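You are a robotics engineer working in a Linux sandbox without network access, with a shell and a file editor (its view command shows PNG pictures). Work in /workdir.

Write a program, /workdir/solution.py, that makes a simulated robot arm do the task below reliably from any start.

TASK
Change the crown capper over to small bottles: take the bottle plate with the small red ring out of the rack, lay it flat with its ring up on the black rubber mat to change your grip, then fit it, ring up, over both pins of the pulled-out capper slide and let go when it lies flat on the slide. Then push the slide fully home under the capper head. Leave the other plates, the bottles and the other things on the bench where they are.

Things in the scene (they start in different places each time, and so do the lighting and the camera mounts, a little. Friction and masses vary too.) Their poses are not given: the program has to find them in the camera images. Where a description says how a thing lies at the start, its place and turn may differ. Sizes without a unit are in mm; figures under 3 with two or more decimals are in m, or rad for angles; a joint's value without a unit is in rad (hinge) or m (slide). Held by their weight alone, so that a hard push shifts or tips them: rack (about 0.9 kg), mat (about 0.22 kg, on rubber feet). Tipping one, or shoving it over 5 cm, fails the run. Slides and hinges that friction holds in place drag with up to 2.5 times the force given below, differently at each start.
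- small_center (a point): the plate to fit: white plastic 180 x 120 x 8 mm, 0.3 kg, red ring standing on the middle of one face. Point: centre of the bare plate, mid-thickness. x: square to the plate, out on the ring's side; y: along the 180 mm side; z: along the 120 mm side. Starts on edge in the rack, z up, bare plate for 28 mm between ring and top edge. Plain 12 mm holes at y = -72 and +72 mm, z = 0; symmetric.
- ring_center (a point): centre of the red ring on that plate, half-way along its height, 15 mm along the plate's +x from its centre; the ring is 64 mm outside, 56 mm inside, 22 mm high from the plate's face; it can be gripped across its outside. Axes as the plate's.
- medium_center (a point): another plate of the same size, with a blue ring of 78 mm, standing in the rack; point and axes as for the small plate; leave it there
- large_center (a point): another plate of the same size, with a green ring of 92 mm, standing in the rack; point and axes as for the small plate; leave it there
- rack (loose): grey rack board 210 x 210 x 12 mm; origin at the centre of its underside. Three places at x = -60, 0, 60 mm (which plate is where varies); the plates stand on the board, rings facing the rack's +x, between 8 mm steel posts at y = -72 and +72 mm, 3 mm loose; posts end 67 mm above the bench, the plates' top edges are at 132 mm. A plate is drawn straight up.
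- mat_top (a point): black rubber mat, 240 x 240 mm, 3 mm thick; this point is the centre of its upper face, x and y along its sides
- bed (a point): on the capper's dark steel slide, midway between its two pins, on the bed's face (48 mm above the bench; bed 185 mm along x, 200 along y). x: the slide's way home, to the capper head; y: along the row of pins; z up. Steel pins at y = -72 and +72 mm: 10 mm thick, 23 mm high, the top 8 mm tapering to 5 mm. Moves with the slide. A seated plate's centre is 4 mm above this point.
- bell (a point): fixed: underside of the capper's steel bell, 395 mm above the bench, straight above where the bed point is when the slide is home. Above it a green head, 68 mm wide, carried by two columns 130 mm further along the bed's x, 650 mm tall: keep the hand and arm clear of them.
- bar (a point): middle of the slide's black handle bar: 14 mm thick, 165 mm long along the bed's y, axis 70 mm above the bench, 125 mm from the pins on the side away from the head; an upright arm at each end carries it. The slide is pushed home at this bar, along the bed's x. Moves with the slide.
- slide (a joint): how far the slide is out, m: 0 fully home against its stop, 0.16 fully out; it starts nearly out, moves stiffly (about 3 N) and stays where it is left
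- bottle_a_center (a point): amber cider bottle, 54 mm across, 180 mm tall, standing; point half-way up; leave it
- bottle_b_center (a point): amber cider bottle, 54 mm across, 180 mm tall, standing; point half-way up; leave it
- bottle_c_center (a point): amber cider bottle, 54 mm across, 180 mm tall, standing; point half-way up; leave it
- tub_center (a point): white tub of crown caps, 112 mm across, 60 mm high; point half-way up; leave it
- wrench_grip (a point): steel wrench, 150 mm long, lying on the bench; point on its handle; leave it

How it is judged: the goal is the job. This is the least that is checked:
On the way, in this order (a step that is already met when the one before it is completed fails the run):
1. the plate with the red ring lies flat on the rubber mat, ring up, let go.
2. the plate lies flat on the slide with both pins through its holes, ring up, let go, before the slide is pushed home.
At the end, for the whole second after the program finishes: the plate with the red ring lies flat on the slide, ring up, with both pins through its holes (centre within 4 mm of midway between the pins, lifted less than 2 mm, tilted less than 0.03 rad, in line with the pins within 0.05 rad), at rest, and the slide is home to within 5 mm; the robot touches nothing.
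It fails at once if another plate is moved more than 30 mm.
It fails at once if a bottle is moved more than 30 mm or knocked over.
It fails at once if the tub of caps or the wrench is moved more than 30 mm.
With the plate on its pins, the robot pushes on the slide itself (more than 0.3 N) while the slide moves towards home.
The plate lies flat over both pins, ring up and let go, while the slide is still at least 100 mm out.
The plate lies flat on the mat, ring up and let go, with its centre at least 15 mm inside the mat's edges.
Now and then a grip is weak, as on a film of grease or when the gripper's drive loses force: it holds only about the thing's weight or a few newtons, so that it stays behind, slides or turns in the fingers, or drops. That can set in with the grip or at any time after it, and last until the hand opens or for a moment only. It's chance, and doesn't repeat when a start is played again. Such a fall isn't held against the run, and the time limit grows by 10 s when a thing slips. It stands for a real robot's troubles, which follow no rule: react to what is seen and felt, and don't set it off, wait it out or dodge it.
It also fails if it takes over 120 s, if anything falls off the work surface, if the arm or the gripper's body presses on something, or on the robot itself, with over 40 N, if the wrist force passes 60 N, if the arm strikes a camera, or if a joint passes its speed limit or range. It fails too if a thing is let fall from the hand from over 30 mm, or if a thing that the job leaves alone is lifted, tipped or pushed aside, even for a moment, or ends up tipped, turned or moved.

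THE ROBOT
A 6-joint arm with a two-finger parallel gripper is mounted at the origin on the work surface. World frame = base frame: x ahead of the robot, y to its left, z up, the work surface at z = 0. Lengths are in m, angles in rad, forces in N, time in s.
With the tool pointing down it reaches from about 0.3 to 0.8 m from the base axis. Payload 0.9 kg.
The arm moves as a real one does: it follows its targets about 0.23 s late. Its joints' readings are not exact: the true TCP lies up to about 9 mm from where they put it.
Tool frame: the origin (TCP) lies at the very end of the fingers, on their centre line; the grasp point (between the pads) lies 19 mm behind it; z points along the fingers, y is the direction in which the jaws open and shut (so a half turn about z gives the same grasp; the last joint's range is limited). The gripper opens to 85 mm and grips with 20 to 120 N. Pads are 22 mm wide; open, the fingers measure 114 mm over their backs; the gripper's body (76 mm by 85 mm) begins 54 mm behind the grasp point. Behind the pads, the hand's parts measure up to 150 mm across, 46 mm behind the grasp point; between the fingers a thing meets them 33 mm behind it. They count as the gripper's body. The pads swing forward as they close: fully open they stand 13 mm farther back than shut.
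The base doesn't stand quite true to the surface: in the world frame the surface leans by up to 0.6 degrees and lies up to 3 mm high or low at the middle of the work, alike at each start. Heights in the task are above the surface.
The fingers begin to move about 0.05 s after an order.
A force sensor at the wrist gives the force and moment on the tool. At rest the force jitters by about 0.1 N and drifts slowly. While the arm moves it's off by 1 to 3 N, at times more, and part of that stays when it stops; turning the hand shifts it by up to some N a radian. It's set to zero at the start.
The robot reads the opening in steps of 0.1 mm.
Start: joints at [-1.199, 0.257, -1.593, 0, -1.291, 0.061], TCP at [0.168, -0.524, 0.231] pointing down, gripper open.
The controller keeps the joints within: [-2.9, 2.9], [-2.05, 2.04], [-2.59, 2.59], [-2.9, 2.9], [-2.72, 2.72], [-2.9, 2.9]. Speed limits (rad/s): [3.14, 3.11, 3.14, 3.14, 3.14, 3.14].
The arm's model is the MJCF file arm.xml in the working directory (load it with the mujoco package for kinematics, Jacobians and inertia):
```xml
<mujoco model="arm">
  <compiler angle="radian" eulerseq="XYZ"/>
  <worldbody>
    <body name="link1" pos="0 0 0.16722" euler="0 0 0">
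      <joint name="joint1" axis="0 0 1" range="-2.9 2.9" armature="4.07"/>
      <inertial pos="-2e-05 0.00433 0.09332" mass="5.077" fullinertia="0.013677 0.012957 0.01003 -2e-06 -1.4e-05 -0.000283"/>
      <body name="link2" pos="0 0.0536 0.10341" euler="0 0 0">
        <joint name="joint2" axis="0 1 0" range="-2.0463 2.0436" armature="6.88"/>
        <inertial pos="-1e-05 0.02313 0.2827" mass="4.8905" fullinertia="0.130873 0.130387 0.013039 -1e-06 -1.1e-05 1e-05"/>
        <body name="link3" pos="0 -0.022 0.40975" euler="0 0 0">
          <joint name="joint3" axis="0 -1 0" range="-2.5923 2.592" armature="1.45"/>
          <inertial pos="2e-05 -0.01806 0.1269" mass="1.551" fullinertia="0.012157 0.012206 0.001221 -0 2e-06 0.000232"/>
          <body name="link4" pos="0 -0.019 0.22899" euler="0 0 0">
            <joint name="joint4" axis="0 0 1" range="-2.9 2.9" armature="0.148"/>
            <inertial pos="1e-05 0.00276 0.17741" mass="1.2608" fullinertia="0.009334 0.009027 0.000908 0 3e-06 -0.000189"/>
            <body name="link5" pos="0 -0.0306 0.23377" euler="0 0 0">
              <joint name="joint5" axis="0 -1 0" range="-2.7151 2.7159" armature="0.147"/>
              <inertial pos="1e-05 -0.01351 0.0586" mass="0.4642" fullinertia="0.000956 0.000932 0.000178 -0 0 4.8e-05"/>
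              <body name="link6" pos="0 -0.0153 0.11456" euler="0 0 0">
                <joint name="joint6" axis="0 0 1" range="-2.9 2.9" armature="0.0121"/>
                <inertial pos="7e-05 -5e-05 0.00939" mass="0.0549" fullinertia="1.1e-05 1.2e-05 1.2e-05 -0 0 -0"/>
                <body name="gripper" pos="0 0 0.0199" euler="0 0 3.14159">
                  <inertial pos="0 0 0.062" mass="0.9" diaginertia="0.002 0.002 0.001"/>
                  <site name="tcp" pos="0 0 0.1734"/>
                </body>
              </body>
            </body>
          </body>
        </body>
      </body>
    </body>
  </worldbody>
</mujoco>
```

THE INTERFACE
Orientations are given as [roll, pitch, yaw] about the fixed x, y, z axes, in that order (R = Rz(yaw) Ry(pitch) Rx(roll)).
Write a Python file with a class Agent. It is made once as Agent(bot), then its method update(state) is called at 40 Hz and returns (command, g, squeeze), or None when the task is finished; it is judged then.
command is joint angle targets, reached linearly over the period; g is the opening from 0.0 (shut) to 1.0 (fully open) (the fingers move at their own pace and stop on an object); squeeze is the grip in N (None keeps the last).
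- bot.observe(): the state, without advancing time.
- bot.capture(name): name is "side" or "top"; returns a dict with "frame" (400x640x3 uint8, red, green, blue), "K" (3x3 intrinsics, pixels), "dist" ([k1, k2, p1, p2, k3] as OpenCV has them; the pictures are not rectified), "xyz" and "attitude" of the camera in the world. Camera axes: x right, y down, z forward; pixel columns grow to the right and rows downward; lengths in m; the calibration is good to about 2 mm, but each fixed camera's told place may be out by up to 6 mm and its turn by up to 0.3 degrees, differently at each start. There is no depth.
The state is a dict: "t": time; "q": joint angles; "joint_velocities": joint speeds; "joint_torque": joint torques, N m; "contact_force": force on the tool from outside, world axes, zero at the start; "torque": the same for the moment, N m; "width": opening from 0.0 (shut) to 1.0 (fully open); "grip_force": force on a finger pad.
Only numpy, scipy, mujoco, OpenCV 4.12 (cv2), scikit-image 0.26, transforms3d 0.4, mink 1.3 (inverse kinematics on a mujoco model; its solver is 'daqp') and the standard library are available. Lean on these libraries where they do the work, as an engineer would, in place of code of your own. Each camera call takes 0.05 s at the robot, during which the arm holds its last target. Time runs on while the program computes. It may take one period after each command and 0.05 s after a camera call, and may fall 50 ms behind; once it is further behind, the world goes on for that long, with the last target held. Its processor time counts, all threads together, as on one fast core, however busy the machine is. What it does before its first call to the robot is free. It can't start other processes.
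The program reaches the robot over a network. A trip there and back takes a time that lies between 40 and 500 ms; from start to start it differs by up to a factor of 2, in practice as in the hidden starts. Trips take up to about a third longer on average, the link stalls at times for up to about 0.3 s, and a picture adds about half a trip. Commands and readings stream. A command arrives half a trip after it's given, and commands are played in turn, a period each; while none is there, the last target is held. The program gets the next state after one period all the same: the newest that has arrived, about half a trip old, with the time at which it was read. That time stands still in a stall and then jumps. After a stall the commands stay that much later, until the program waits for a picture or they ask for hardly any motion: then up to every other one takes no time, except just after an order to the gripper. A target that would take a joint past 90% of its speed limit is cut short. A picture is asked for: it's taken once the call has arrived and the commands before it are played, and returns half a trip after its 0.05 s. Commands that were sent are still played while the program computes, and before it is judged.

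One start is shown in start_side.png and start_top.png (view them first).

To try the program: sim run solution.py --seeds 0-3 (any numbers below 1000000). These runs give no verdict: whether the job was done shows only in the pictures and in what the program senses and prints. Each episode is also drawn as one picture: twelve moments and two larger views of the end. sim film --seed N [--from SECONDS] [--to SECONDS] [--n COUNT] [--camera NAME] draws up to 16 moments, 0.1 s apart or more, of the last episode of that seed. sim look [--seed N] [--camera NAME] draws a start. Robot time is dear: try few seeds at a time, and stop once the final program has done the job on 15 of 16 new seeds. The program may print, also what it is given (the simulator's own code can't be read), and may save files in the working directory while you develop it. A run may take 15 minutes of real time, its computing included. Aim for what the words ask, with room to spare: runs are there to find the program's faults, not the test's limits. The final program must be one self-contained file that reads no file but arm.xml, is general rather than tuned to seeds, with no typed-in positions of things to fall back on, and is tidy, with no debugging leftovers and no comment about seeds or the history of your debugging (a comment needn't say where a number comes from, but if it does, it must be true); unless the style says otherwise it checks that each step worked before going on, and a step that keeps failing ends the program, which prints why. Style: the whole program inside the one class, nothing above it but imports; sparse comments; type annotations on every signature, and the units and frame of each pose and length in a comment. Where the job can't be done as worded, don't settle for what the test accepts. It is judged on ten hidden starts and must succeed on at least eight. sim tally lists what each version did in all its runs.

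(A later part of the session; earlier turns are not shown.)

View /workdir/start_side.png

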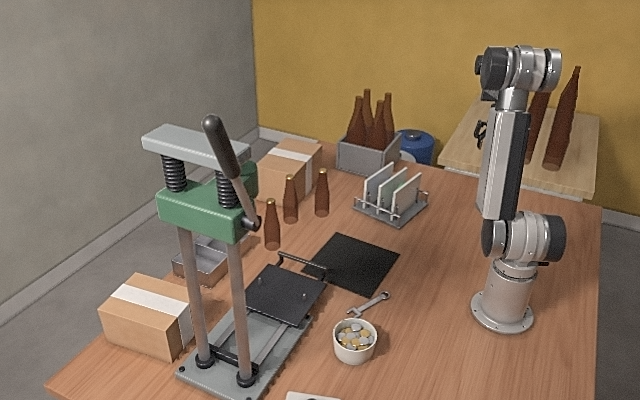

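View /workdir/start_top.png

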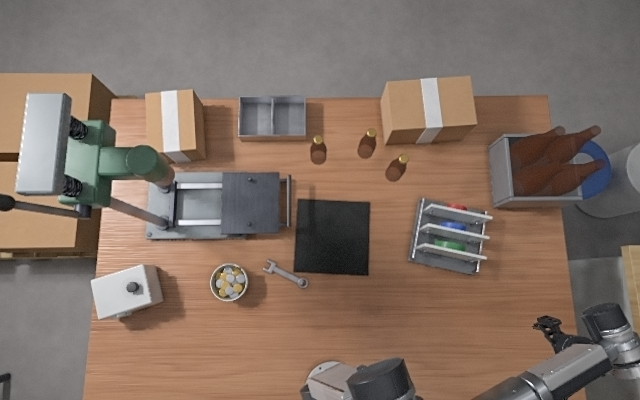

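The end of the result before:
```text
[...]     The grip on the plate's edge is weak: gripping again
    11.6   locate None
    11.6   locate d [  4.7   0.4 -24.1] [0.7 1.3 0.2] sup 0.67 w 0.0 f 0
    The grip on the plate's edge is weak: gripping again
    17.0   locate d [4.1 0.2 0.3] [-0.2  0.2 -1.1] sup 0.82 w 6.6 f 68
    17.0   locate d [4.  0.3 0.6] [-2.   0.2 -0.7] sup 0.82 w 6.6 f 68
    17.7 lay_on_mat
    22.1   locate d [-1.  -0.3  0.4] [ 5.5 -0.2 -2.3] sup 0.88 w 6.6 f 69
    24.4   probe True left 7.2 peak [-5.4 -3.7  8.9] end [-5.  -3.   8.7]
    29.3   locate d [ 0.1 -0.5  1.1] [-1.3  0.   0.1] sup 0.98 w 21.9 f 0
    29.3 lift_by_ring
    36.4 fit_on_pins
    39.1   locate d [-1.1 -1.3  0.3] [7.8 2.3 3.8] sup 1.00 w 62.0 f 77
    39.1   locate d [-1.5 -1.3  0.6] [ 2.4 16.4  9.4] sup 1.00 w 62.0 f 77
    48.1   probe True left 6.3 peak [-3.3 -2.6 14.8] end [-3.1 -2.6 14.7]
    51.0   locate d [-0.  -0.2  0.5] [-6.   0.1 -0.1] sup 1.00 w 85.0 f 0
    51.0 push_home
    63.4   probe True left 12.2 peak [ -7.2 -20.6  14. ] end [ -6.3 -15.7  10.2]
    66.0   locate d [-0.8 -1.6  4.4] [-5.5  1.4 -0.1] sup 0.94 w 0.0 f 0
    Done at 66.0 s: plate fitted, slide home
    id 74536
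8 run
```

```bash
cd /workdir; sed -n 1,470p solution.py; awk 'length>110{print FILENAME": "FNR": "length}' solution.py; python -m pyflakes solution.py 2>&1 | head
```

```bash
cd /workdir; sed -n '471,$p' solution.py
```

```text
import itertools
from typing import Any, Generator, Optional, Sequence

import cv2
import mink
import mujoco
import numpy as np
from scipy.optimize import approx_fprime
from scipy.spatial.transform import Rotation


class Agent:
    """Moves the red-ringed plate from the rack, by way of the mat, onto the capper's slide.

    Units are m, rad, N and s. A pose is a 4x4 matrix. Poses, points and forces are in the
    bench frame (the world frame, levelled onto the work surface) unless noted otherwise.
    """

    Task = Generator[None, None, Any]
    DT = 0.025

    # Robot calibration: true minus read joint angles (rad); bench frame in the world (m, rad).
    JOINT_OFFSETS = np.array([-0.0091, 0.0011, -0.0067, 0.0041, 0.0012, -0.004])
    BENCH_XYZ = (0.0, 0.0, 0.0011)
    BENCH_ROTVEC = (-0.0074, 0.0035, 0.0)

    # Things as boxes, in their own frames: half sizes (m), the boxes' centres (m), and RGB
    # weights that rank the thing above its surroundings.
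    PLATE = dict(half=np.array([0.004, 0.09, 0.06]), mids=[(0, 0, 0)], tint=(-0.2, 0.4, 0.8))
    RACK = dict(PLATE, mids=[(-0.06, 0, 0), (0, 0, 0), (0.06, 0, 0)])
    MAT = dict(half=np.array([0.12, 0.12, 0.0015]), mids=[(0, 0, -0.0015)], tint=(-1.5, 0, 0.5))
    BED = dict(half=np.array([0.0925, 0.1, 0.005]), mids=[(0, 0, -0.005)], tint=(-1.7, 0, 0.7))

    # The part of the bench that is searched, about the arm's reach: middle's x and size (m).
    FIELD_X, FIELD_SIZE = 0.55, (0.7, 1.4)
    # Heights above the bench (m).
    MAT_Z, BED_Z, BAR_Z, RACK_TOP_Z, CARRY_Z = 0.003, 0.048, 0.07, 0.132, 0.105
    # Bed frame (m): pins' y, pins' height, bar's distance behind the pins, slide's stroke.
    PIN_Y, PIN_HEIGHT, BAR_X, STROKE = 0.072, 0.023, 0.125, 0.16
    # Hand (m): full opening, fingertip thickness, fingers' reach over the plate's edge.
    OPEN, FINGER, BITE = 0.085, 0.008, 0.023
    # Grips (N). The fingers advance as they squeeze, so a supported ring is taken gently.
    GENTLE, FIRM = 20.0, 70.0
    # Tilts (rad): plate as it meets the mat, hand as it slips out, hand away from the head.
    LAY_TILT, EXIT_TILT, RING_LEAN, PUSH_LEAN = 0.40, 0.61, 0.21, 0.35
    # Rotation of a plate lying ring up, in a level frame with x along the plate's -z.
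    FLAT = np.array([[0, 0, -1, 0], [0, 1, 0, 0], [1, 0, 0, 0], [0, 0, 0, 1.0]])

    def __init__(self, bot: Any) -> None:
        self.bot = bot
        self.arm = mink.Configuration(mujoco.MjModel.from_xml_path("arm.xml"))
        self.reach = mink.FrameTask("tcp", "site", position_cost=1.0, orientation_cost=0.3)
        self.bench = self.pose(self.BENCH_XYZ, self.BENCH_ROTVEC)  # in the world frame
        self.from_world = np.linalg.inv(self.bench)
        self.cameras: dict[str, np.ndarray] = {}  # refined camera poses
        self.forces: list[np.ndarray] = []
        self.opening, self.squeeze = self.OPEN, self.GENTLE
        self.peak_grip, self.grip_sagged = 0.0, False  # since the fingers were last worked
        self.job = self.change_over()

    def update(self, state: dict) -> Optional[tuple[np.ndarray, float, float]]:
        self.state = state
        self.forces = self.forces[-7:] + [self.from_world[:3, :3] @ state["contact_force"]]
        self.peak_grip = max(self.peak_grip, state["grip_force"])
        self.grip_sagged |= state["grip_force"] < self.peak_grip - 0.45 * self.FIRM
        try:
            next(self.job)
        except StopIteration:
            return None
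        except RuntimeError as reason:
            print(f"Stopped at {state['t']:.1f} s: {reason}")
            return None
        return self.q, self.opening / self.OPEN, self.squeeze

    # ---- The job

    def change_over(self) -> Task:
        self.q = np.array(self.state["q"])
        self.target = self.fk(self.q)  # commanded TCP pose
        plate = self.survey((yield from self.look("top", "side")))
        was_on_mat = False
        for _ in range(6):
            was_on_mat = was_on_mat or self.is_on_mat(plate)
            if was_on_mat and self.is_seated(plate):
                yield from self.push_home()
                return
            if plate[2, 0] > 0.75:
                grasp = yield from self.lift_by_ring(plate)
                if grasp is not None:
                    plate = yield from (self.fit_on_pins if was_on_mat else self.set_on_mat)(grasp)
            elif abs(plate[2, 2]) > 0.9:
                grasp = yield from self.draw_from_rack(plate)
                plate = yield from self.lay_on_mat(grasp)
            else:
                raise RuntimeError("the plate lies so that it cannot be gripped")
            plate = yield from self.find_released_plate(plate)
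        raise RuntimeError("the plate keeps failing to reach its place")

    def draw_from_rack(self, plate: np.ndarray) -> Task:
        """Lifts the standing plate by its top edge; returns its pose in the tool frame."""
        if plate[2, 2] < 0:
            plate = plate @ self.pose(rotvec=(np.pi, 0, 0))
        grasp = self.edge_grasp(self.BITE)
        grip = plate @ np.linalg.inv(grasp)
        self.opening = 0.032
        yield from self.travel(self.raised(grip, 0.03))
        for attempt in range(4):
            yield from self.settle(0.002)
            free = self.force()
            if (yield from self.probe(grip, 0.025, 6.0, free)):
                yield from self.glide(self.raised(self.target, 0.04))
                raise RuntimeError("the fingers are blocked on their way over the plate's edge")
            for opening in (0.014, 0.0):
                yield from self.grip(opening, self.FIRM, 0.06)
                yield from self.yield_to_force(free, grip[:3, 1:2])
            grip = self.target
            if self.holds(0.008) and self.is_firm():
                yield from self.glide(self.raised(grip, 0.025), 0.08)
                views = yield from self.look("side")
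                seen = self.locate_held(views, self.target @ grasp, (0.003, 0.001, 0.002, 0.005, 0.005, 0.005),
                                        (0.003, 0.001, 0.012, 0.01, 0.005, 0.005))
                slid = seen is not None and attempt < 2 and (self.target @ grasp - seen)[2, 3] > 0.009
                if self.holds(0.008):
                    if self.is_firm() and not slid:
                        yield from self.glide(self.raised(self.target, 0.115), 0.2)
                        return grasp
                    yield from self.probe(grip, 0.008, 5.0, self.force(), held=0.008)
            print("The grip on the plate's edge is weak: gripping again")
            yield from self.grip(0.032, self.GENTLE)
        raise RuntimeError("the plate keeps staying behind in the rack")

    def lay_on_mat(self, grasp: np.ndarray) -> Task:
        """Rests the far edge on the mat, then lowers the near edge on the lower finger.

        Returns the pose in which the plate should now lie.
        """
        spot = self.mat_spot()
        lying = self.lying_on(spot)
        hinge = spot @ self.pose((0.06, 0, 0), (0, self.LAY_TILT, 0))  # the plate's far edge
        tilted = self.lying_on(hinge @ self.pose((-0.06, 0, 0)))
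        hover = self.raised(tilted @ np.linalg.inv(grasp), 0.025)
        yield from self.glide(self.raised(hover, 0.12), via=self.raised(hover, 0.22))
        if self.holds(0.008):
            yield from self.glide(hover, 0.2)
        views = yield from self.look("top", "side")
        if not self.holds(0.008):
            print("The plate has dropped from the fingers")
            return lying
        seen = self.locate(views, self.target @ grasp, (0.002, 0.008, 0.012, 0.15, 0.01, 0.01))
        free = self.force()
        if seen is not None:
            # Between the pads the plate can only slide in its plane and turn about the jaws' axis.
            seen = np.linalg.inv(self.target) @ seen
            turn = Rotation.from_matrix(seen[:3, :3] @ grasp[:3, :3].T).as_rotvec()[1]
            grasp = self.pose(rotvec=(0, turn, 0)) @ grasp
            grasp[:3, 3] = seen[:3, 3] * (1, 0, 1)
            yield from self.glide(self.raised(tilted @ np.linalg.inv(grasp), 0.005), 0.06)
        yield from self.probe(self.raised(tilted @ np.linalg.inv(grasp), -0.006), 0.005, 2.5, free)

        gap, depth = 0.022, 0.012  # m: opening; how far up the lower pad the plate's edge rests
        side = (np.linalg.inv(spot) @ self.target)[1, 3]
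        lower_tip = spot @ self.pose(
            (depth * np.cos(self.EXIT_TILT) - 0.059, side, 0.003 + self.FINGER * np.cos(self.EXIT_TILT)),
            (0, self.EXIT_TILT, 0))
        low = (lower_tip @ self.pose((0.06 + self.tip_setback(gap), 0, gap / 2))
               @ self.FLAT @ np.linalg.inv(self.edge_grasp(0.0)))
        yield from self.grip(gap, self.GENTLE, 0.05)
        yield from self.glide(low, 0.035, 0.3)
        yield from self.glide(self.shifted(low, -0.035 * spot[:3, 0]), 0.04)
        yield from self.pause(0.15)
        yield from self.glide(self.shifted(self.target, (0, 0, 0.09) - 0.02 * spot[:3, 0]))
        return lying

    def lift_by_ring(self, plate: np.ndarray) -> Task:
        """Returns the plate's pose in the tool frame, or None if the grip failed."""
        if plate[:3, 2] @ self.bed[:3, 0] > 0:
            plate = plate @ self.pose(rotvec=(np.pi, 0, 0))
        grip = (self.leaning(plate @ self.FLAT.T @ self.pose((0, 0, 0.0095)), self.RING_LEAN)
                @ self.pose((0, 0, self.tip_setback(0.064))))
        self.opening = self.OPEN
        yield from self.travel(self.shifted(grip, 0.02 * plate[:3, 0]))
        yield from self.settle(0.002)
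        if not (yield from self.probe(grip, 0.025, 6.0, self.force())):
            yield from self.grip(0.04, self.GENTLE, 0.08)
            grasp = np.linalg.inv(grip) @ plate
            if self.holds(0.064):
                yield from self.glide(self.raised(grip, 0.008))
                yield from self.pause(0.25)
                self.squeeze = self.FIRM
                yield from self.glide(self.raised(grip, max(self.CARRY_Z - plate[2, 3], 0.05)), 0.12)
                yield from self.settle(0.015)
                if self.holds(0.064) and self.is_firm():
                    return grasp
                yield from self.set_down(grip)
        print("The grip on the ring failed")
        yield from self.let_go()
        return None

    def set_on_mat(self, grasp: np.ndarray) -> Task:
        """Returns the pose in which the plate should now lie."""
        plate = self.lying_on(self.mat_spot())
        rest = plate @ np.linalg.inv(grasp)
        yield from self.glide(self.raised(rest, self.target[2, 3] - rest[2, 3]), 0.25)
        yield from self.set_down(rest)
        yield from self.let_go()
        return plate

    def set_down(self, rest: np.ndarray) -> Task:
        """Lowers the plate, if still held by its ring, until it touches down near TCP pose `rest`."""
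        if self.holds(0.064):
            yield from self.glide(self.raised(rest, 0.021), 0.15)  # it may hang lower after a slip
            yield from self.settle(0.001)
        if self.holds(0.064):
            yield from self.probe(self.raised(rest, -0.002), 0.005, 2.5, self.force(), held=0.064)

    def fit_on_pins(self, grasp: np.ndarray) -> Task:
        """Returns the pose in which the plate should now lie."""
        hover = self.CARRY_Z - self.seat()[2, 3]  # m, the plate's underside above the bed
        # Where to aim on successive tries (m, bed frame).
        for aim in ((0, 0), (0, 0), (0.003, 0), (-0.003, 0), (0, 0.003), (0, -0.003)):
            goal = self.shifted(self.seat(), self.bed[:3, :3] @ (*aim, hover))
            grasp = yield from self.line_up(goal, grasp)
            if grasp is None:
                print("The plate has dropped from the fingers")
                break
            free = self.force()
            yield from self.glide(goal @ np.linalg.inv(grasp), 0.03)
            if (yield from self.lower_over_pins(hover, free)):
                break
            print("The plate did not come to rest on the bed: lining it up again")
        else:
            raise RuntimeError("the plate does not go over the pins")
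        yield from self.let_go()
        return self.seat()

    def line_up(self, goal: np.ndarray, grasp: np.ndarray) -> Task:
        """Brings the held plate to `goal` by sight; returns its pose in the tool frame, if held."""
        for _ in range(3):
            if not self.holds(0.064):
                return None
            yield from self.glide(goal @ np.linalg.inv(grasp), 0.25)
            views = yield from self.look("top", "side")
            seen = self.locate_held(views, goal, (0.0015, 0.005, 0.005, 0.04, 0.008, 0.008),
                                    (0.01, 0.006, 0.006, 0.06, 0.15, 0.03))
            if seen is None:
                break
            grasp = np.linalg.inv(self.target) @ seen
            offset, turn = self.difference(goal, seen)
            if offset < 0.005 and turn < 0.04:
                break
        return grasp if self.holds(0.064) else None

    def lower_over_pins(self, hover: float, free: np.ndarray) -> Task:
        """Lowers the plate by about `hover` (m); returns whether it came to rest on the bed."""
        seat_z = self.target[2, 3] - hover
        sideways = np.eye(3)[:, :2]
        # Height above the seat to reach (m) and speed (m/s): slow where a contact is due.
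        stages = [(self.PIN_HEIGHT + 0.004, 0.016), (self.PIN_HEIGHT - 0.009, 0.005),
                  (0.005, 0.008), (-0.006, 0.003)]
        snags = 0
        while stages and snags < 3:
            height, speed = stages[0]
            goal = self.raised(self.target, seat_z + height - self.target[2, 3])
            stopped = yield from self.probe(goal, speed, 5.0, free, wait=speed < 0.006, held=0.064)
            if not self.holds(0.064):
                return False
            if stopped and self.target[2, 3] - seat_z < 0.005:
                return True
            if stopped:
                snags += 1
            else:
                stages.pop(0)
            yield from self.yield_to_force(free, sideways)
        return not stages

    def push_home(self) -> Task:
        home = self.bed[:3, 0]
        run_up = 0.016  # m, from the fingers' side to the bar's
        behind_bar = (-self.BAR_X - run_up - 0.016, 0, self.BAR_Z - self.BED_Z - 0.014)  # bed frame
        start = self.leaning(self.bed @ self.pose(behind_bar), self.PUSH_LEAN)
        self.opening = 0.0
        yield from self.travel(self.raised(start, 0.04))
        yield from self.glide(start, 0.08)
        yield from self.settle(0.002)
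        nearly = self.shifted(start, (run_up + self.STROKE - 0.025) * home)
        if not (yield from self.probe(nearly, 0.04, 18.0, self.force())):
            if not (yield from self.probe(self.shifted(nearly, 0.04 * home), 0.007, 8.0, self.force())):
                raise RuntimeError("the slide met no stop")
        pushed = (self.target - start)[:3, 3] @ home - run_up
        yield from self.glide(self.shifted(self.target, -0.03 * home), 0.08)
        yield from self.glide(self.shifted(self.target, (0, 0, 0.08) - 0.08 * home))
        views = yield from self.look("top", "side")
        plate = self.locate(views, self.shifted(self.seat(), pushed * home),
                            (0.001, 0.003, 0.008, 0.02, 0.005, 0.005))
        if plate is None or (plate - self.bed)[:3, 3] @ home < self.STROKE - 0.03:
            raise RuntimeError("the plate is not seen under the capper head")
        print(f"Done at {self.state['t']:.1f} s: plate fitted, slide home")

    def find_released_plate(self, expected: np.ndarray) -> Task:
        """Returns the plate's pose; if it isn't lying as expected, the hand clears the view."""
        views = yield from self.look("top", "side")
        plate = self.locate(views, expected, (0.0002, 0.012, 0.012, 0.1, 0.001, 0.001), 0.7)
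        if plate is not None and (self.is_on_mat(plate) or self.is_seated(plate)):
            return plate
        bearing = np.arctan2(self.rack[1, 3], self.rack[0, 3]) - 0.25
        down = Rotation.from_euler("xz", (np.pi, -np.pi / 2)).as_rotvec()
        yield from self.travel(self.pose(rotvec=(0, 0, bearing)) @ self.pose((0.38, 0, 0.22), down))
        plate = self.find_plate((yield from self.look("top", "side")))
        if plate is None:
            raise RuntimeError("the plate is not to be seen lying ring up or standing in the rack")
        return plate

    def let_go(self) -> Task:
        yield from self.grip(self.OPEN, self.GENTLE)
        yield from self.glide(self.raised(self.target, 0.07))

    # ---- Geometry of the job

    def edge_grasp(self, bite: float) -> np.ndarray:
        """The plate in the tool frame, with the fingers `bite` (m) over its top edge."""
        return np.array([[0, -1, 0, 0], [-1, 0, 0, 0], [0, 0, -1, 0.06 - bite], [0, 0, 0, 1.0]])

    def tip_setback(self, opening: float) -> float:
        """How far behind the TCP the fingertips stand (m) at an opening (m)."""
        link, past_upright = 0.0575, 0.0057
        return np.sqrt(link**2 - past_upright**2) - np.sqrt(link**2 - (opening / 2 - past_upright)**2)

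    def mat_spot(self) -> np.ndarray:
        """Level frame on the mat where the plate goes; the hand reaches in along its x."""
        for heading in np.arange(0.5, 1.2, 0.05) + np.arctan2(*self.mat[1::-1, 3]):
            spot = self.pose(self.mat[:3, 3], (0, 0, heading))
            extent = abs(self.bed[:3, 0] @ spot[:3, :2]) @ self.PLATE["half"][[2, 1]]
            room = (self.bed[:3, 3] - spot[:3, 3]) @ self.bed[:3, 0] - self.BAR_X - extent
            spot = self.shifted(spot, min(room - 0.025, 0.0) * self.bed[:3, 0])
            wrist = spot[:2, 3] - 0.32 * spot[:2, 0]
            if np.linalg.norm(wrist) > 0.31:
                break
        return spot

    def lying_on(self, frame: np.ndarray) -> np.ndarray:
        """The plate's pose when it lies ring up on a frame's xy plane, long side along y."""
        return frame @ self.pose((0, 0, self.PLATE["half"][0])) @ self.FLAT

    def seat(self) -> np.ndarray:
        """The plate's pose when it lies on the pins."""
        return self.lying_on(self.bed)

    def leaning(self, frame: np.ndarray, lean: float) -> np.ndarray:
        """TCP pose at a frame's origin: pointing down, jaws along its y, leaning back from its x."""
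        half_turn = np.pi * (self.bed[:3, 1] @ self.bed[:3, 3] < 0)  # keeps the last joint mid-range
        return frame @ self.pose(rotvec=Rotation.from_euler("zxy", (half_turn, np.pi, -lean)).as_rotvec())

    def is_on_mat(self, plate: np.ndarray) -> bool:
        x, y, z = self.apply(np.linalg.inv(self.mat), plate[:3, 3])
        return max(abs(x), abs(y)) < 0.095 and z < 0.008 and plate[2, 0] > np.cos(0.04)

    def is_seated(self, plate: np.ndarray) -> bool:
        local = np.linalg.inv(self.bed) @ plate
        return (np.linalg.norm(local[:2, 3]) < 0.007 and local[2, 3] < 0.008
                and local[2, 0] > np.cos(0.04) and abs(local[0, 1]) < 0.05)

    def holds(self, thickness: float) -> bool:
        """Whether the fingers have stopped on something about this thick (m)."""
        return max(0.5 * thickness, thickness - 0.008) < self.width() < thickness + 0.006

    def is_firm(self) -> bool:
        return self.peak_grip > 0.6 * self.FIRM and not self.grip_sagged

    # ---- Motion

    def fk(self, q: np.ndarray) -> np.ndarray:
        self.arm.update(q + self.JOINT_OFFSETS)
        return self.from_world @ self.arm.get_transform_frame_to_world("tcp", "site").as_matrix()

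    def ik(self, goal: np.ndarray, q: np.ndarray, rounds: int = 2) -> np.ndarray:
        self.arm.update(q + self.JOINT_OFFSETS)
        self.reach.set_target(mink.SE3.from_matrix(self.bench @ goal))
        for _ in range(rounds):
            velocity = mink.solve_ik(self.arm, [self.reach], 1.0, "daqp", damping=1e-6)
            self.arm.integrate_inplace(velocity, 1.0)
        return self.arm.q - self.JOINT_OFFSETS

    def command(self, goal: np.ndarray) -> Task:
        """Sends the TCP to a nearby pose, no faster than 2 rad/s at any joint."""
        q = self.ik(goal, self.q)
        if self.difference(self.fk(q), goal)[0] > 0.005:
            raise RuntimeError("a pose is out of the arm's reach")
        self.target = goal
        steps = int(np.abs(q - self.q).max() / (2.0 * self.DT)) + 1
        for self.q in np.linspace(self.q, q, steps + 1)[1:]:
            yield

    def glide(self, goal: np.ndarray, speed: float = 0.3, spin: float = 1.0,
              via: Optional[np.ndarray] = None) -> Task:
        """Moves smoothly at a mean `speed` (m/s) and `spin` (rad/s), bending towards `via`."""
        start = self.target
        a, c = start[:3, 3], goal[:3, 3]
        b = (a + c) / 2 if via is None else via[:3, 3]
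        turn = Rotation.from_matrix(goal[:3, :3] @ start[:3, :3].T).as_rotvec()
        length = np.linalg.norm(b - a) + np.linalg.norm(c - b)
        seconds = max(length / speed, np.linalg.norm(turn) / spin, 2.0 * np.sqrt(length), 0.15)
        for t in np.linspace(0, 1, round(seconds / self.DT) + 1)[1:]:
            u = t * t * (3 - 2 * t)
            pose = self.pose(rotvec=u * turn) @ start
            pose[:3, 3] = (1 - u)**2 * a + 2 * u * (1 - u) * b + u * u * c
            yield from self.command(pose)

    def travel(self, goal: np.ndarray) -> Task:
        """Moves the empty hand to `goal` from above, over the rack if that is on the way."""
        way = np.linspace(self.target[:2, 3], goal[:2, 3], 10)
        past_rack = np.linalg.norm(way - self.rack[:2, 3], axis=1).min() < 0.2
        z = max(self.RACK_TOP_Z + 0.07 if past_rack else 0.0, self.target[2, 3], goal[2, 3] + 0.03)
        if self.target[2, 3] < z - 0.04:
            yield from self.glide(self.raised(self.target, z - self.target[2, 3]))
        above = self.raised(goal, z - goal[2, 3])
        if past_rack and goal[2, 3] < self.RACK_TOP_Z:
            yield from self.glide(above)
            yield from self.glide(goal)
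        else:
            yield from self.glide(goal, via=above)

    def probe(self, goal: np.ndarray, speed: float, limit: float, free: np.ndarray,
              wait: bool = True, held: float = 0.0) -> Task:
        """Moves straight at `speed` (m/s) until the opposing force is `limit` (N) above `free`.

        Returns whether it was; the hand then stays where it met the obstacle. The move also
        ends if a thing of thickness `held` (m) leaves the fingers.
        """
        way = goal[:3, 3] - self.target[:3, 3]
        length = max(np.linalg.norm(way), 1e-6)
        left = np.linspace(1, 0, int(length / speed / self.DT) + 2)[1:]
        for u in itertools.chain(left, itertools.repeat(0.0, 40 if wait else 0)):
            if (free - self.force(2)) @ way / length > limit:
                yield from self.command(self.fk(self.state["q"]))
                yield from self.pause(0.7)
                return True
            if (u == 0 and self.lag() < 0.0005) or (held and not self.holds(held)):
                break
            yield from self.command(self.shifted(goal, -u * way))
        return False

    def yield_to_force(self, free: np.ndarray, axes: np.ndarray) -> Task:
        """Gives way along `axes` (columns) until the hand no longer presses sideways."""
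        for _ in range(3):
            push = axes @ axes.T @ (self.force() - free)
            size = np.linalg.norm(push)
            if size < 3.5:
                return
            yield from self.command(self.shifted(self.target, push / size * min(size / 4e3, 0.002)))
            yield from self.pause(0.85)

    def grip(self, opening: float, squeeze: float, speed: float = 0.15) -> Task:
        """Works the fingers at `speed` (m/s) until they reach `opening` (m) or press on something."""
        self.squeeze, start = squeeze, self.width()
        steps = int(abs(opening - start) / speed / self.DT) + 2
        for self.opening in np.linspace(start, opening, steps)[1:]:
            yield
        for _ in range(60):
            pressing = opening < start and self.state["grip_force"] > 0.5 * squeeze
            if pressing or abs(self.width() - opening) < 0.001:
                break
            yield
        self.peak_grip, self.grip_sagged = 0.0, False
        yield from self.pause(0.15)

    def settle(self, tolerance: float) -> Task:
        """Waits until the TCP is within `tolerance` (m) of its target."""
        for _ in range(60):
            if self.lag() < tolerance:
                return
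solution.py: 120: 111
solution.py: 553: 111
solution.py: 579: 114
solution.py: 632: 121
solution.py: 641: 113
solution.py: 722: 113
```

```text
            yield

    def pause(self, seconds: float) -> Task:
        for _ in range(round(seconds / self.DT)):
            yield

    def lag(self) -> float:
        """How far the TCP is behind its target (m); a turn counts at a radius of 0.1 m."""
        offset, turn = self.difference(self.fk(self.state["q"]), self.target)
        return max(offset, 0.1 * turn)

    def force(self, samples: int = 6) -> np.ndarray:
        return np.mean(self.forces[-samples:], axis=0)

    def width(self) -> float:
        return self.state["width"] * self.OPEN

    # ---- Vision

    def look(self, *names: str) -> Task:
        """Returns undistorted, evenly exposed views taken with the arm at rest."""
        yield from self.settle(0.0015)
        shots = [self.bot.capture(name) for name in names]
        views = []
        for name, shot in zip(names, shots):
            K, rgb = np.array(shot["K"], float), shot["frame"].astype(np.float32)
            maps = cv2.initUndistortRectifyMap(K, np.array(shot["dist"], float), None, K,
                                               rgb.shape[1::-1], cv2.CV_32FC1)
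            rgb = cv2.remap(rgb, *maps, cv2.INTER_CUBIC)
            rgb *= 160 / np.median(rgb[len(rgb) // 2:, :, 0])
            told = self.pose(shot["xyz"], Rotation.from_euler("xyz", shot["attitude"]).as_rotvec())
            views.append(dict(name=name, K=K, rgb=rgb, arm=self.arm_spheres(),
                              pose=self.cameras.get(name, self.from_world @ told)))
        yield
        return views

    def arm_spheres(self) -> np.ndarray:
        """Rows of x, y, z and radius (m) that cover the forearm, the wrist and the hand."""
        tool, half = self.fk(self.q), self.width() / 2
        elbow, fore, wrist = (
            self.from_world @ self.arm.get_transform_frame_to_world(link, "body").as_matrix()
            for link in ("link3", "link4", "link5"))
        rods = [(elbow, (0, 0, 0), (0, -0.019, 0.23), 0.055), (fore, (0, 0, 0), (0, 0, 0.23), 0.04),
                (wrist, (0, 0.07, 0), (0, -0.02, 0), 0.042), (tool, (0, 0, -0.3), (0, 0, -0.1), 0.045)]
        for s in (-1, 1):
            rods += [(tool, (0, s * (half + 0.004), -0.012), (0, s * (half + 0.01), -0.05), 0.016),
                     (tool, (0, s * (half + 0.015), -0.055), (0, s * 0.05, -0.1), 0.025)]
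        return np.vstack([np.c_[self.apply(frame, np.linspace(a, b, 8)), np.full(8, radius)]
                          for frame, a, b, radius in rods])

    def survey(self, views: list[dict]) -> np.ndarray:
        """Finds the mat, bed and rack, makes the cameras agree, and returns the plate's pose."""
        top = views[0]
        mat = self.find_panel(top, self.MAT, self.MAT_Z)
        bed = self.find_panel(top, self.BED, self.BED_Z)
        if (bed[:3, 3] - mat[:3, 3]) @ bed[:3, 0] < 0:
            bed = bed @ self.pose(rotvec=(0, 0, np.pi))
        rack, slot = self.find_rack(top)
        shapes, sigmas = [self.MAT, self.BED, self.RACK], 3 * [(0.01, 0.01, 0.0005, 0.001, 0.001, 0.05)]
        poses, _ = self.fit([top], shapes, [mat, bed, rack], sigmas, (3, 2, 1.5, 1.2))
        poses, views = self.fit(views, shapes, poses, sigmas, (4, 3, 2, 1.5, 1.2),
                                3 * (0.003,) + 3 * (0.0025,))
        self.cameras = {view["name"]: view["pose"] for view in views}
        for name, shape, pose in zip(("mat", "slide", "rack"), shapes, poses):
            if self.support(views, shape, pose) < 0.4:
                raise RuntimeError(f"the {name} cannot be made out in the pictures")
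        self.mat, self.bed, self.rack = poses
        self.slot = self.rack @ self.pose(self.RACK["mids"][slot])
        return self.slot

    def find_panel(self, view: dict, shape: dict, z: float) -> np.ndarray:
        """Rough pose of a dark, even rectangle at height `z` (m)."""
        step = 0.004
        rgb, xyz = self.rectify(view, self.pose((self.FIELD_X, 0, z)), self.FIELD_SIZE, step)
        busy = np.tanh(np.sqrt(sum(cv2.Sobel(rgb, -1, *d)**2 for d in ((1, 0), (0, 1))).sum(2)) / 160)
        pale = np.minimum(rgb @ np.float32(shape["tint"]) / -160, 1.1)
        gx, gy = np.meshgrid(*2 * [np.arange(-44, 45) * step])
        best, found = -np.inf, None
        for yaw in np.arange(0, np.pi if shape is self.BED else np.pi / 2, np.pi / 60):
            x, y = abs(gx * np.cos(yaw) + gy * np.sin(yaw)), abs(gy * np.cos(yaw) - gx * np.sin(yaw))
            out = np.maximum(x - shape["half"][0], y - shape["half"][1])
            rim, body, around, pins = (np.float32(m / m.sum()) for m in (
                abs(out) < 0.004, out < -0.008, abs(out - 0.008) < 0.005, np.hypot(x, y - self.PIN_Y) < 0.008))
            if shape is self.BED:
                score = cv2.filter2D(busy, -1, rim - body + 0.6 * pins) - cv2.filter2D(pale, -1, body)
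            else:
                score = cv2.filter2D(busy, -1, rim - body) + cv2.filter2D(pale, -1, around - 2 * body)
            at = np.unravel_index(score.argmax(), score.shape)
            if score[at] > best:
                best, found = score[at], self.pose(xyz[at], (0, 0, yaw))
        return found

    def find_red(self, view: dict, z: float) -> tuple[np.ndarray, float]:
        """The middle of the reddest patch, as a point (m) at height `z` (m), and its redness."""
        rgb, xyz = self.rectify(view, self.pose((self.FIELD_X, 0, z)), self.FIELD_SIZE, 0.003)
        red = cv2.GaussianBlur(np.maximum(self.redness(rgb), 0), (0, 0), 2)
        peak = xyz[np.unravel_index(red.argmax(), red.shape)]
        patch = (red >= 0.5 * red.max()) & (np.linalg.norm(xyz - peak, axis=2) < 0.075)
        return xyz[patch].mean(0), red.max()

    def find_rack(self, view: dict) -> tuple[np.ndarray, int]:
        """Rough pose of the rack's middle plate, and which of the three has the red ring."""
        ring, redness = self.find_red(view, self.RACK_TOP_Z - 0.037)
        if redness < 0.16:
            raise RuntimeError("no red ring is to be seen")
        best, found = -np.inf, None
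        behind_ring = np.s_[55:95, 80:100]
        for yaw in np.arange(-0.7, 0.7, 0.03):
            rgb, xyz = self.rectify(view, self.pose((*ring[:2], self.RACK_TOP_Z), (0, 0, yaw)), (0.4, 0.3), 0.002)
            white = cv2.blur(rgb @ np.float32(self.PLATE["tint"]), (3, 90))
            edge = white - np.roll(white, -4, 1)
            loose = cv2.dilate(edge, np.ones((1, 3)))
            for red in range(3):
                score = (edge + sum(np.roll(loose, 30 * (red - k), 1) for k in range(3)))[behind_ring]
                at = np.unravel_index(score.argmax(), score.shape)
                if score[at] > best:
                    plate = self.pose(xyz[behind_ring][at] - (0, 0, 0.06), (0, 0, yaw))
                    best, found = score[at], (plate @ self.pose((0.06 * (1 - red), 0, 0)), red)
        return found

    def find_plate(self, views: list[dict]) -> Optional[np.ndarray]:
        """The red-ringed plate's pose, standing at its place in the rack or lying ring up."""
        rings, guesses = [self.find_red(view, 0.0)[0] for view in views], []
        for view, ring in zip(views, rings):
            ray = ring - view["pose"][:3, 3]
            for z, yaw in itertools.product(np.arange(0.0, 0.14, 0.01), np.arange(0, np.pi, 0.13)):
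                middle = ring + ray / ray[2] * (z + 0.02)
                guesses.append(self.lying_on(self.pose((*middle[:2], z), (0, 0, yaw))))
        plate = self.locate(views, np.array(guesses), (0.006, 0.008, 0.008, 0.08, 0.15, 0.15), 0.6)
        if plate is None and np.linalg.norm((rings[0] - self.slot[:3, 3])[:2]) < 0.08:
            plate = self.locate(views, self.slot, (0.006, 0.004, 0.002, 0.01, 0.05, 0.03), 0.6)
        return plate

    def locate_held(self, views: list[dict], guess: np.ndarray, sigma: Sequence[float],
                    slip_sigma: Sequence[float]) -> Optional[np.ndarray]:
        """Like locate, but believes in a slip in the fingers only if that fits clearly better."""
        steady, slipped = self.locate(views, guess, sigma), self.locate(views, guess, slip_sigma)
        if steady is None or slipped is None:
            return slipped if steady is None else steady
        gain = self.support(views, self.PLATE, slipped) - self.support(views, self.PLATE, steady)
        return slipped if gain > 0.12 else steady

    def locate(self, views: list[dict], guesses: np.ndarray, sigma: Sequence[float],
               least_support: float = 0.5) -> Optional[np.ndarray]:
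        """The plate's pose near the guesses; `sigma` is their spread (m, rad; plate frame)."""
        random = np.random.default_rng(0)
        poses = guesses.reshape(-1, 4, 4)
        for spread in (1.0, 1.0, 0.5, 0.25):
            elite = poses[np.argsort(-self.likeness(views, poses))[:30]]
            noise = spread * random.normal(size=(500, 6)) * sigma
            steps = np.tile(np.eye(4), (len(noise), 1, 1))
            steps[:, :3, :3], steps[:, :3, 3] = Rotation.from_rotvec(noise[:, 3:]).as_matrix(), noise[:, :3]
            poses = np.concatenate([elite, elite[np.arange(len(steps)) % len(elite)] @ steps])
        best = poses[self.likeness(views, poses).argmax()]
        prior = guesses if guesses.ndim == 2 else best
        (plate,), _ = self.fit(views, [self.PLATE], [prior], [sigma], (3, 2.5, 1.5, 1.2), start=best)
        return plate if self.support(views, self.PLATE, plate) > least_support else None

    def likeness(self, views: list[dict], poses: np.ndarray) -> np.ndarray:
        """How much each pose looks like a white plate with a red ring."""
        s = np.linspace(-0.85, 0.85, 6)
        square = np.vstack([np.c_[0 * s, s, 0 * s + k] for k in (-1, 1)] + [np.c_[0 * s, 0 * s + k, s] for k in (-1, 1)])
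        rim, out = square * self.PLATE["half"], np.trunc(square)
        a = np.arange(24) * np.pi / 12
        ring = np.c_[0 * a + 0.02, 0.03 * np.cos(a), 0.03 * np.sin(a)]
        points = np.stack([rim - 0.006 * out, rim + 0.009 * out, ring])
        xyz = np.einsum("nij,klj->knli", poses[:, :3, :3], points) + poses[:, None, :3, 3]
        total = np.zeros(len(poses))
        for view in views:
            inside, outside, on_ring = (
                cv2.remap(view["rgb"], uv, None, cv2.INTER_LINEAR) for uv in np.float32(self.project(view, xyz)))
            total += np.tanh((inside - outside) @ self.PLATE["tint"] / 60).mean(1)
            total += np.clip(self.redness(on_ring) / 0.3, 0, 1).mean(1)
        return total

    def fit(self, views: list[dict], shapes: list[dict], priors: list[np.ndarray],
            sigmas: list[Sequence[float]], reaches: Sequence[float], camera_sigma: Sequence[float] = (),
            start: Optional[np.ndarray] = None) -> tuple[list[np.ndarray], list[dict]]:
        """Fits the boxes' outlines to edges within each reach (pixels) in turn.

        Sigmas are in m and rad, in each thing's own frame; the cameras move too if they have one.
        """
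        scale = np.concatenate([*sigmas, *len(views) * [camera_sigma]])

        def unpack(x: np.ndarray) -> tuple[list[np.ndarray], list[dict]]:
            steps = [self.pose(d[:3], d[3:]) for d in (x * scale).reshape(-1, 6)]
            moved = [dict(v, pose=v["pose"] @ d) for v, d in zip(views, steps[len(shapes):])]
            return [pose @ d for pose, d in zip(priors, steps)], moved or views

        def errors(x: np.ndarray) -> np.ndarray:
            poses, moved = unpack(x)
            return np.concatenate([
                np.sum((self.project(view, self.apply(pose, points)) - at) * normal, axis=1)
                for view, found in zip(moved, edges) for pose, (points, at, normal, _) in zip(poses, found)])

        x = np.zeros(len(scale))
        if start is not None:
            step = np.linalg.inv(priors[0]) @ start
            x[:6] = np.r_[step[:3, 3], Rotation.from_matrix(step[:3, :3]).as_rotvec()] / scale[:6]
        for reach in reaches:
            poses, moved = unpack(x)
            edges = [[self.edges(view, *thing, reach) for thing in zip(shapes, poses)] for view in moved]
            weights = np.concatenate([edge[3] for found in edges for edge in found]) / 0.4
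            error, slope = errors(x), approx_fprime(x, errors, 1e-4)
            step = np.zeros_like(x)
            for spread in reach * np.array([1.0, 0.5, 0.3, 0.25, 0.25]):
                trust = weights**2 / (1 + ((error + slope @ step) / spread)**2)
                step = -np.linalg.solve(slope.T * trust @ slope + np.eye(len(x)), slope.T * trust @ error + x)
            x = x + step
        return unpack(x)

    def support(self, views: list[dict], shape: dict, pose: np.ndarray) -> float:
        """The share of the box's visible outline that lies on an edge in the pictures."""
        hits = []
        for view in views:
            points, at, _, weight = self.edges(view, shape, pose, 1.2)
            miss = np.linalg.norm(self.project(view, self.apply(pose, points)) - at, axis=1)
            hits += list((miss < 0.7) & (weight > 0))
        return sum(hits) / max(len(hits), 25)

    def outline(self, view: dict, shape: dict, pose: np.ndarray) -> np.ndarray:
        """Points (m) on the silhouette that the arm leaves in view, in the thing's frame.

        With them come the directions along the edge and into the box.
        """
        eye, half, axes = view["pose"][:3, 3], shape["half"], np.eye(3)
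        rows = []
        for mid, (i, j, k) in itertools.product(shape["mids"], ((0, 1, 2), (1, 2, 0), (2, 0, 1))):
            local = self.apply(np.linalg.inv(pose), eye) - mid
            for a, b in itertools.product((-1, 1), repeat=2):
                if half[i] > 0.02 and (a * local[j] > half[j]) != (b * local[k] > half[k]):
                    out = a * half[j] * axes[j] + b * half[k] * axes[k]
                    rows += [(mid + out + s * axes[i], axes[i], -out)
                             for s in np.linspace(0.008 - half[i], half[i] - 0.008, int(half[i] / 0.006))]
        rows = np.array(rows)
        rays, centres = self.apply(pose, rows[:, 0]) - eye, view["arm"][:, :3] - eye
        share = np.clip(rays @ centres.T / np.sum(rays**2, axis=1, keepdims=True), 0, 1)
        gaps = np.linalg.norm(share[..., None] * rays[:, None] - centres, axis=2) - view["arm"][:, 3]
        clear = gaps.min(1) >= min(gaps.min(1).max(), 0.0)
        return rows[clear].swapaxes(0, 1)

    def edges(self, view: dict, shape: dict, pose: np.ndarray, reach: float) -> tuple[np.ndarray, ...]:
        """Outline points (m, box frame), the edge near each (pixels), its normal and its weight."""
        points, along, inward = self.outline(view, shape, pose)
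        uv = self.project(view, self.apply(pose, points))
        tangent = self.project(view, self.apply(pose, points + 0.004 * along)) - uv
        normal = tangent[:, ::-1] * (1, -1) / np.linalg.norm(tangent, axis=1, keepdims=True)
        outward = uv - self.project(view, self.apply(pose, points + inward))
        normal *= np.sign(np.sum(normal * outward, axis=1, keepdims=True))
        s = np.arange(-reach - 0.75, reach + 0.8, 0.25)
        grid = uv[:, None] + s[:, None] * normal[:, None]
        profile = np.mean([cv2.remap(view["rgb"], np.float32(grid + k * tangent[:, None]), None, cv2.INTER_CUBIC)
                           for k in (-1, 0, 1)], axis=0)
        change = profile[:, :-4] - profile[:, 4:]
        contrast = np.linalg.norm(change, axis=2)
        if shape is not self.BED:
            contrast *= np.sign(change @ shape["tint"])
        before, here, after, s = contrast[:, :-2], contrast[:, 1:-1], contrast[:, 2:], s[3:-3]
        peaks = here * (here >= before) * (here > after) * (here > 10)
        best = np.arange(len(uv)), np.argmax(peaks * np.exp(-0.5 * (s / reach)**2), axis=1)
        bend = np.minimum(before - 2 * here + after, -1e-6)
        shift = s[best[1]] + np.clip(0.125 * (before - after) / bend, -0.25, 0.25)[best]
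        shift -= 0.18 * np.sign(change[:, 1:-1].sum(2))[best]  # the brighter side looks larger
        weight = np.minimum(peaks[best] / 50, 1)
        if shape is self.PLATE:
            # White blooms further, while a dim narrow side face draws the outline inwards.
            across = self.project(view, self.apply(pose, points * (-1, 1, 1))) - uv
            on_side = points[:, 0] * (pose[:3, 0] @ (view["pose"] - pose)[:3, 3]) < 0
            side = on_side * np.minimum(abs(np.sum(across * normal, axis=1)), 2.5)
            shift, weight = shift - 0.2 + 0.4 * side, weight / (1 + 0.5 * side)
        if shape is self.BED:
            # Its lower edges are easily confused with its upper ones and with its shadow.
            weight[points[:, 2] < -0.005] *= 0.4 if reach < 2 else 0.0
        found = points, uv + shift[:, None] * normal, normal, weight
        if shape is self.BED:
            found = tuple(map(np.concatenate, zip(found, self.pin_glints(view, pose, reach))))
        return found

    def pin_glints(self, view: dict, bed: np.ndarray, reach: float) -> tuple[np.ndarray, ...]:
        """The bright tips of the pins, each given as two crossed edges."""
        rows = []
        for y in (-self.PIN_Y, self.PIN_Y):
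            tip = np.array([0, y, self.PIN_HEIGHT - 0.002])
            du, dv = np.meshgrid(*2 * [np.arange(-reach - 1, reach + 1.1, 0.2)])
            grid = np.dstack([du, dv]) + self.project(view, self.apply(bed, tip))
            grey = cv2.remap(view["rgb"], np.float32(grid), None, cv2.INTER_CUBIC).mean(2)
            grey = cv2.GaussianBlur(grey, (0, 0), 3)
            at = np.unravel_index(grey.argmax(), grey.shape)
            is_spot = np.hypot(du[at], dv[at]) < reach + 0.5
            weight = 2.0 * is_spot * min((grey[at] - np.median(grey)) / 30, 1)
            rows += [(tip, grid[at], normal, weight) for normal in np.eye(2)]
        return tuple(map(np.array, zip(*rows)))

    def rectify(self, view: dict, plane: np.ndarray, size: tuple[float, float],
                step: float) -> tuple[np.ndarray, np.ndarray]:
        """The view of a `size` (m) patch of a frame's xy plane, and each pixel's point."""
        x, y = np.meshgrid(*((np.arange(round(side / step)) * step - side / 2) for side in size))
        xyz = self.apply(plane, np.dstack([x, y, 0 * x]))
        return cv2.remap(view["rgb"], np.float32(self.project(view, xyz)), None, cv2.INTER_LINEAR), xyz

    @staticmethod
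    def project(view: dict, points: np.ndarray) -> np.ndarray:
        uvw = (points - view["pose"][:3, 3]) @ (view["pose"][:3, :3] @ view["K"].T)
        return uvw[..., :2] / uvw[..., 2:]

    @staticmethod
    def redness(rgb: np.ndarray) -> np.ndarray:
        r, g, b = np.moveaxis(rgb, -1, 0)
        return (r - g - 2 * abs(g - b)) / (abs(r) + 30)

    # ---- Poses

    @staticmethod
    def pose(xyz: Sequence[float] = (0, 0, 0), rotvec: Sequence[float] = (0, 0, 0)) -> np.ndarray:
        pose = np.eye(4)
        pose[:3, :3], pose[:3, 3] = cv2.Rodrigues(np.array(rotvec, float))[0], xyz
        return pose

    @staticmethod
    def apply(pose: np.ndarray, points: np.ndarray) -> np.ndarray:
        return points @ pose[:3, :3].T + pose[:3, 3]

    @staticmethod
    def difference(a: np.ndarray, b: np.ndarray) -> tuple[float, float]:
        """Distance (m) and angle (rad) between two poses."""
        return np.linalg.norm((a - b)[:3, 3]), Rotation.from_matrix(a[:3, :3].T @ b[:3, :3]).magnitude()

    def shifted(self, pose: np.ndarray, xyz: Sequence[float]) -> np.ndarray:
        return self.pose(xyz) @ pose

    def raised(self, pose: np.ndarray, dz: float) -> np.ndarray:
        return self.shifted(pose, (0, 0, dz))
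```

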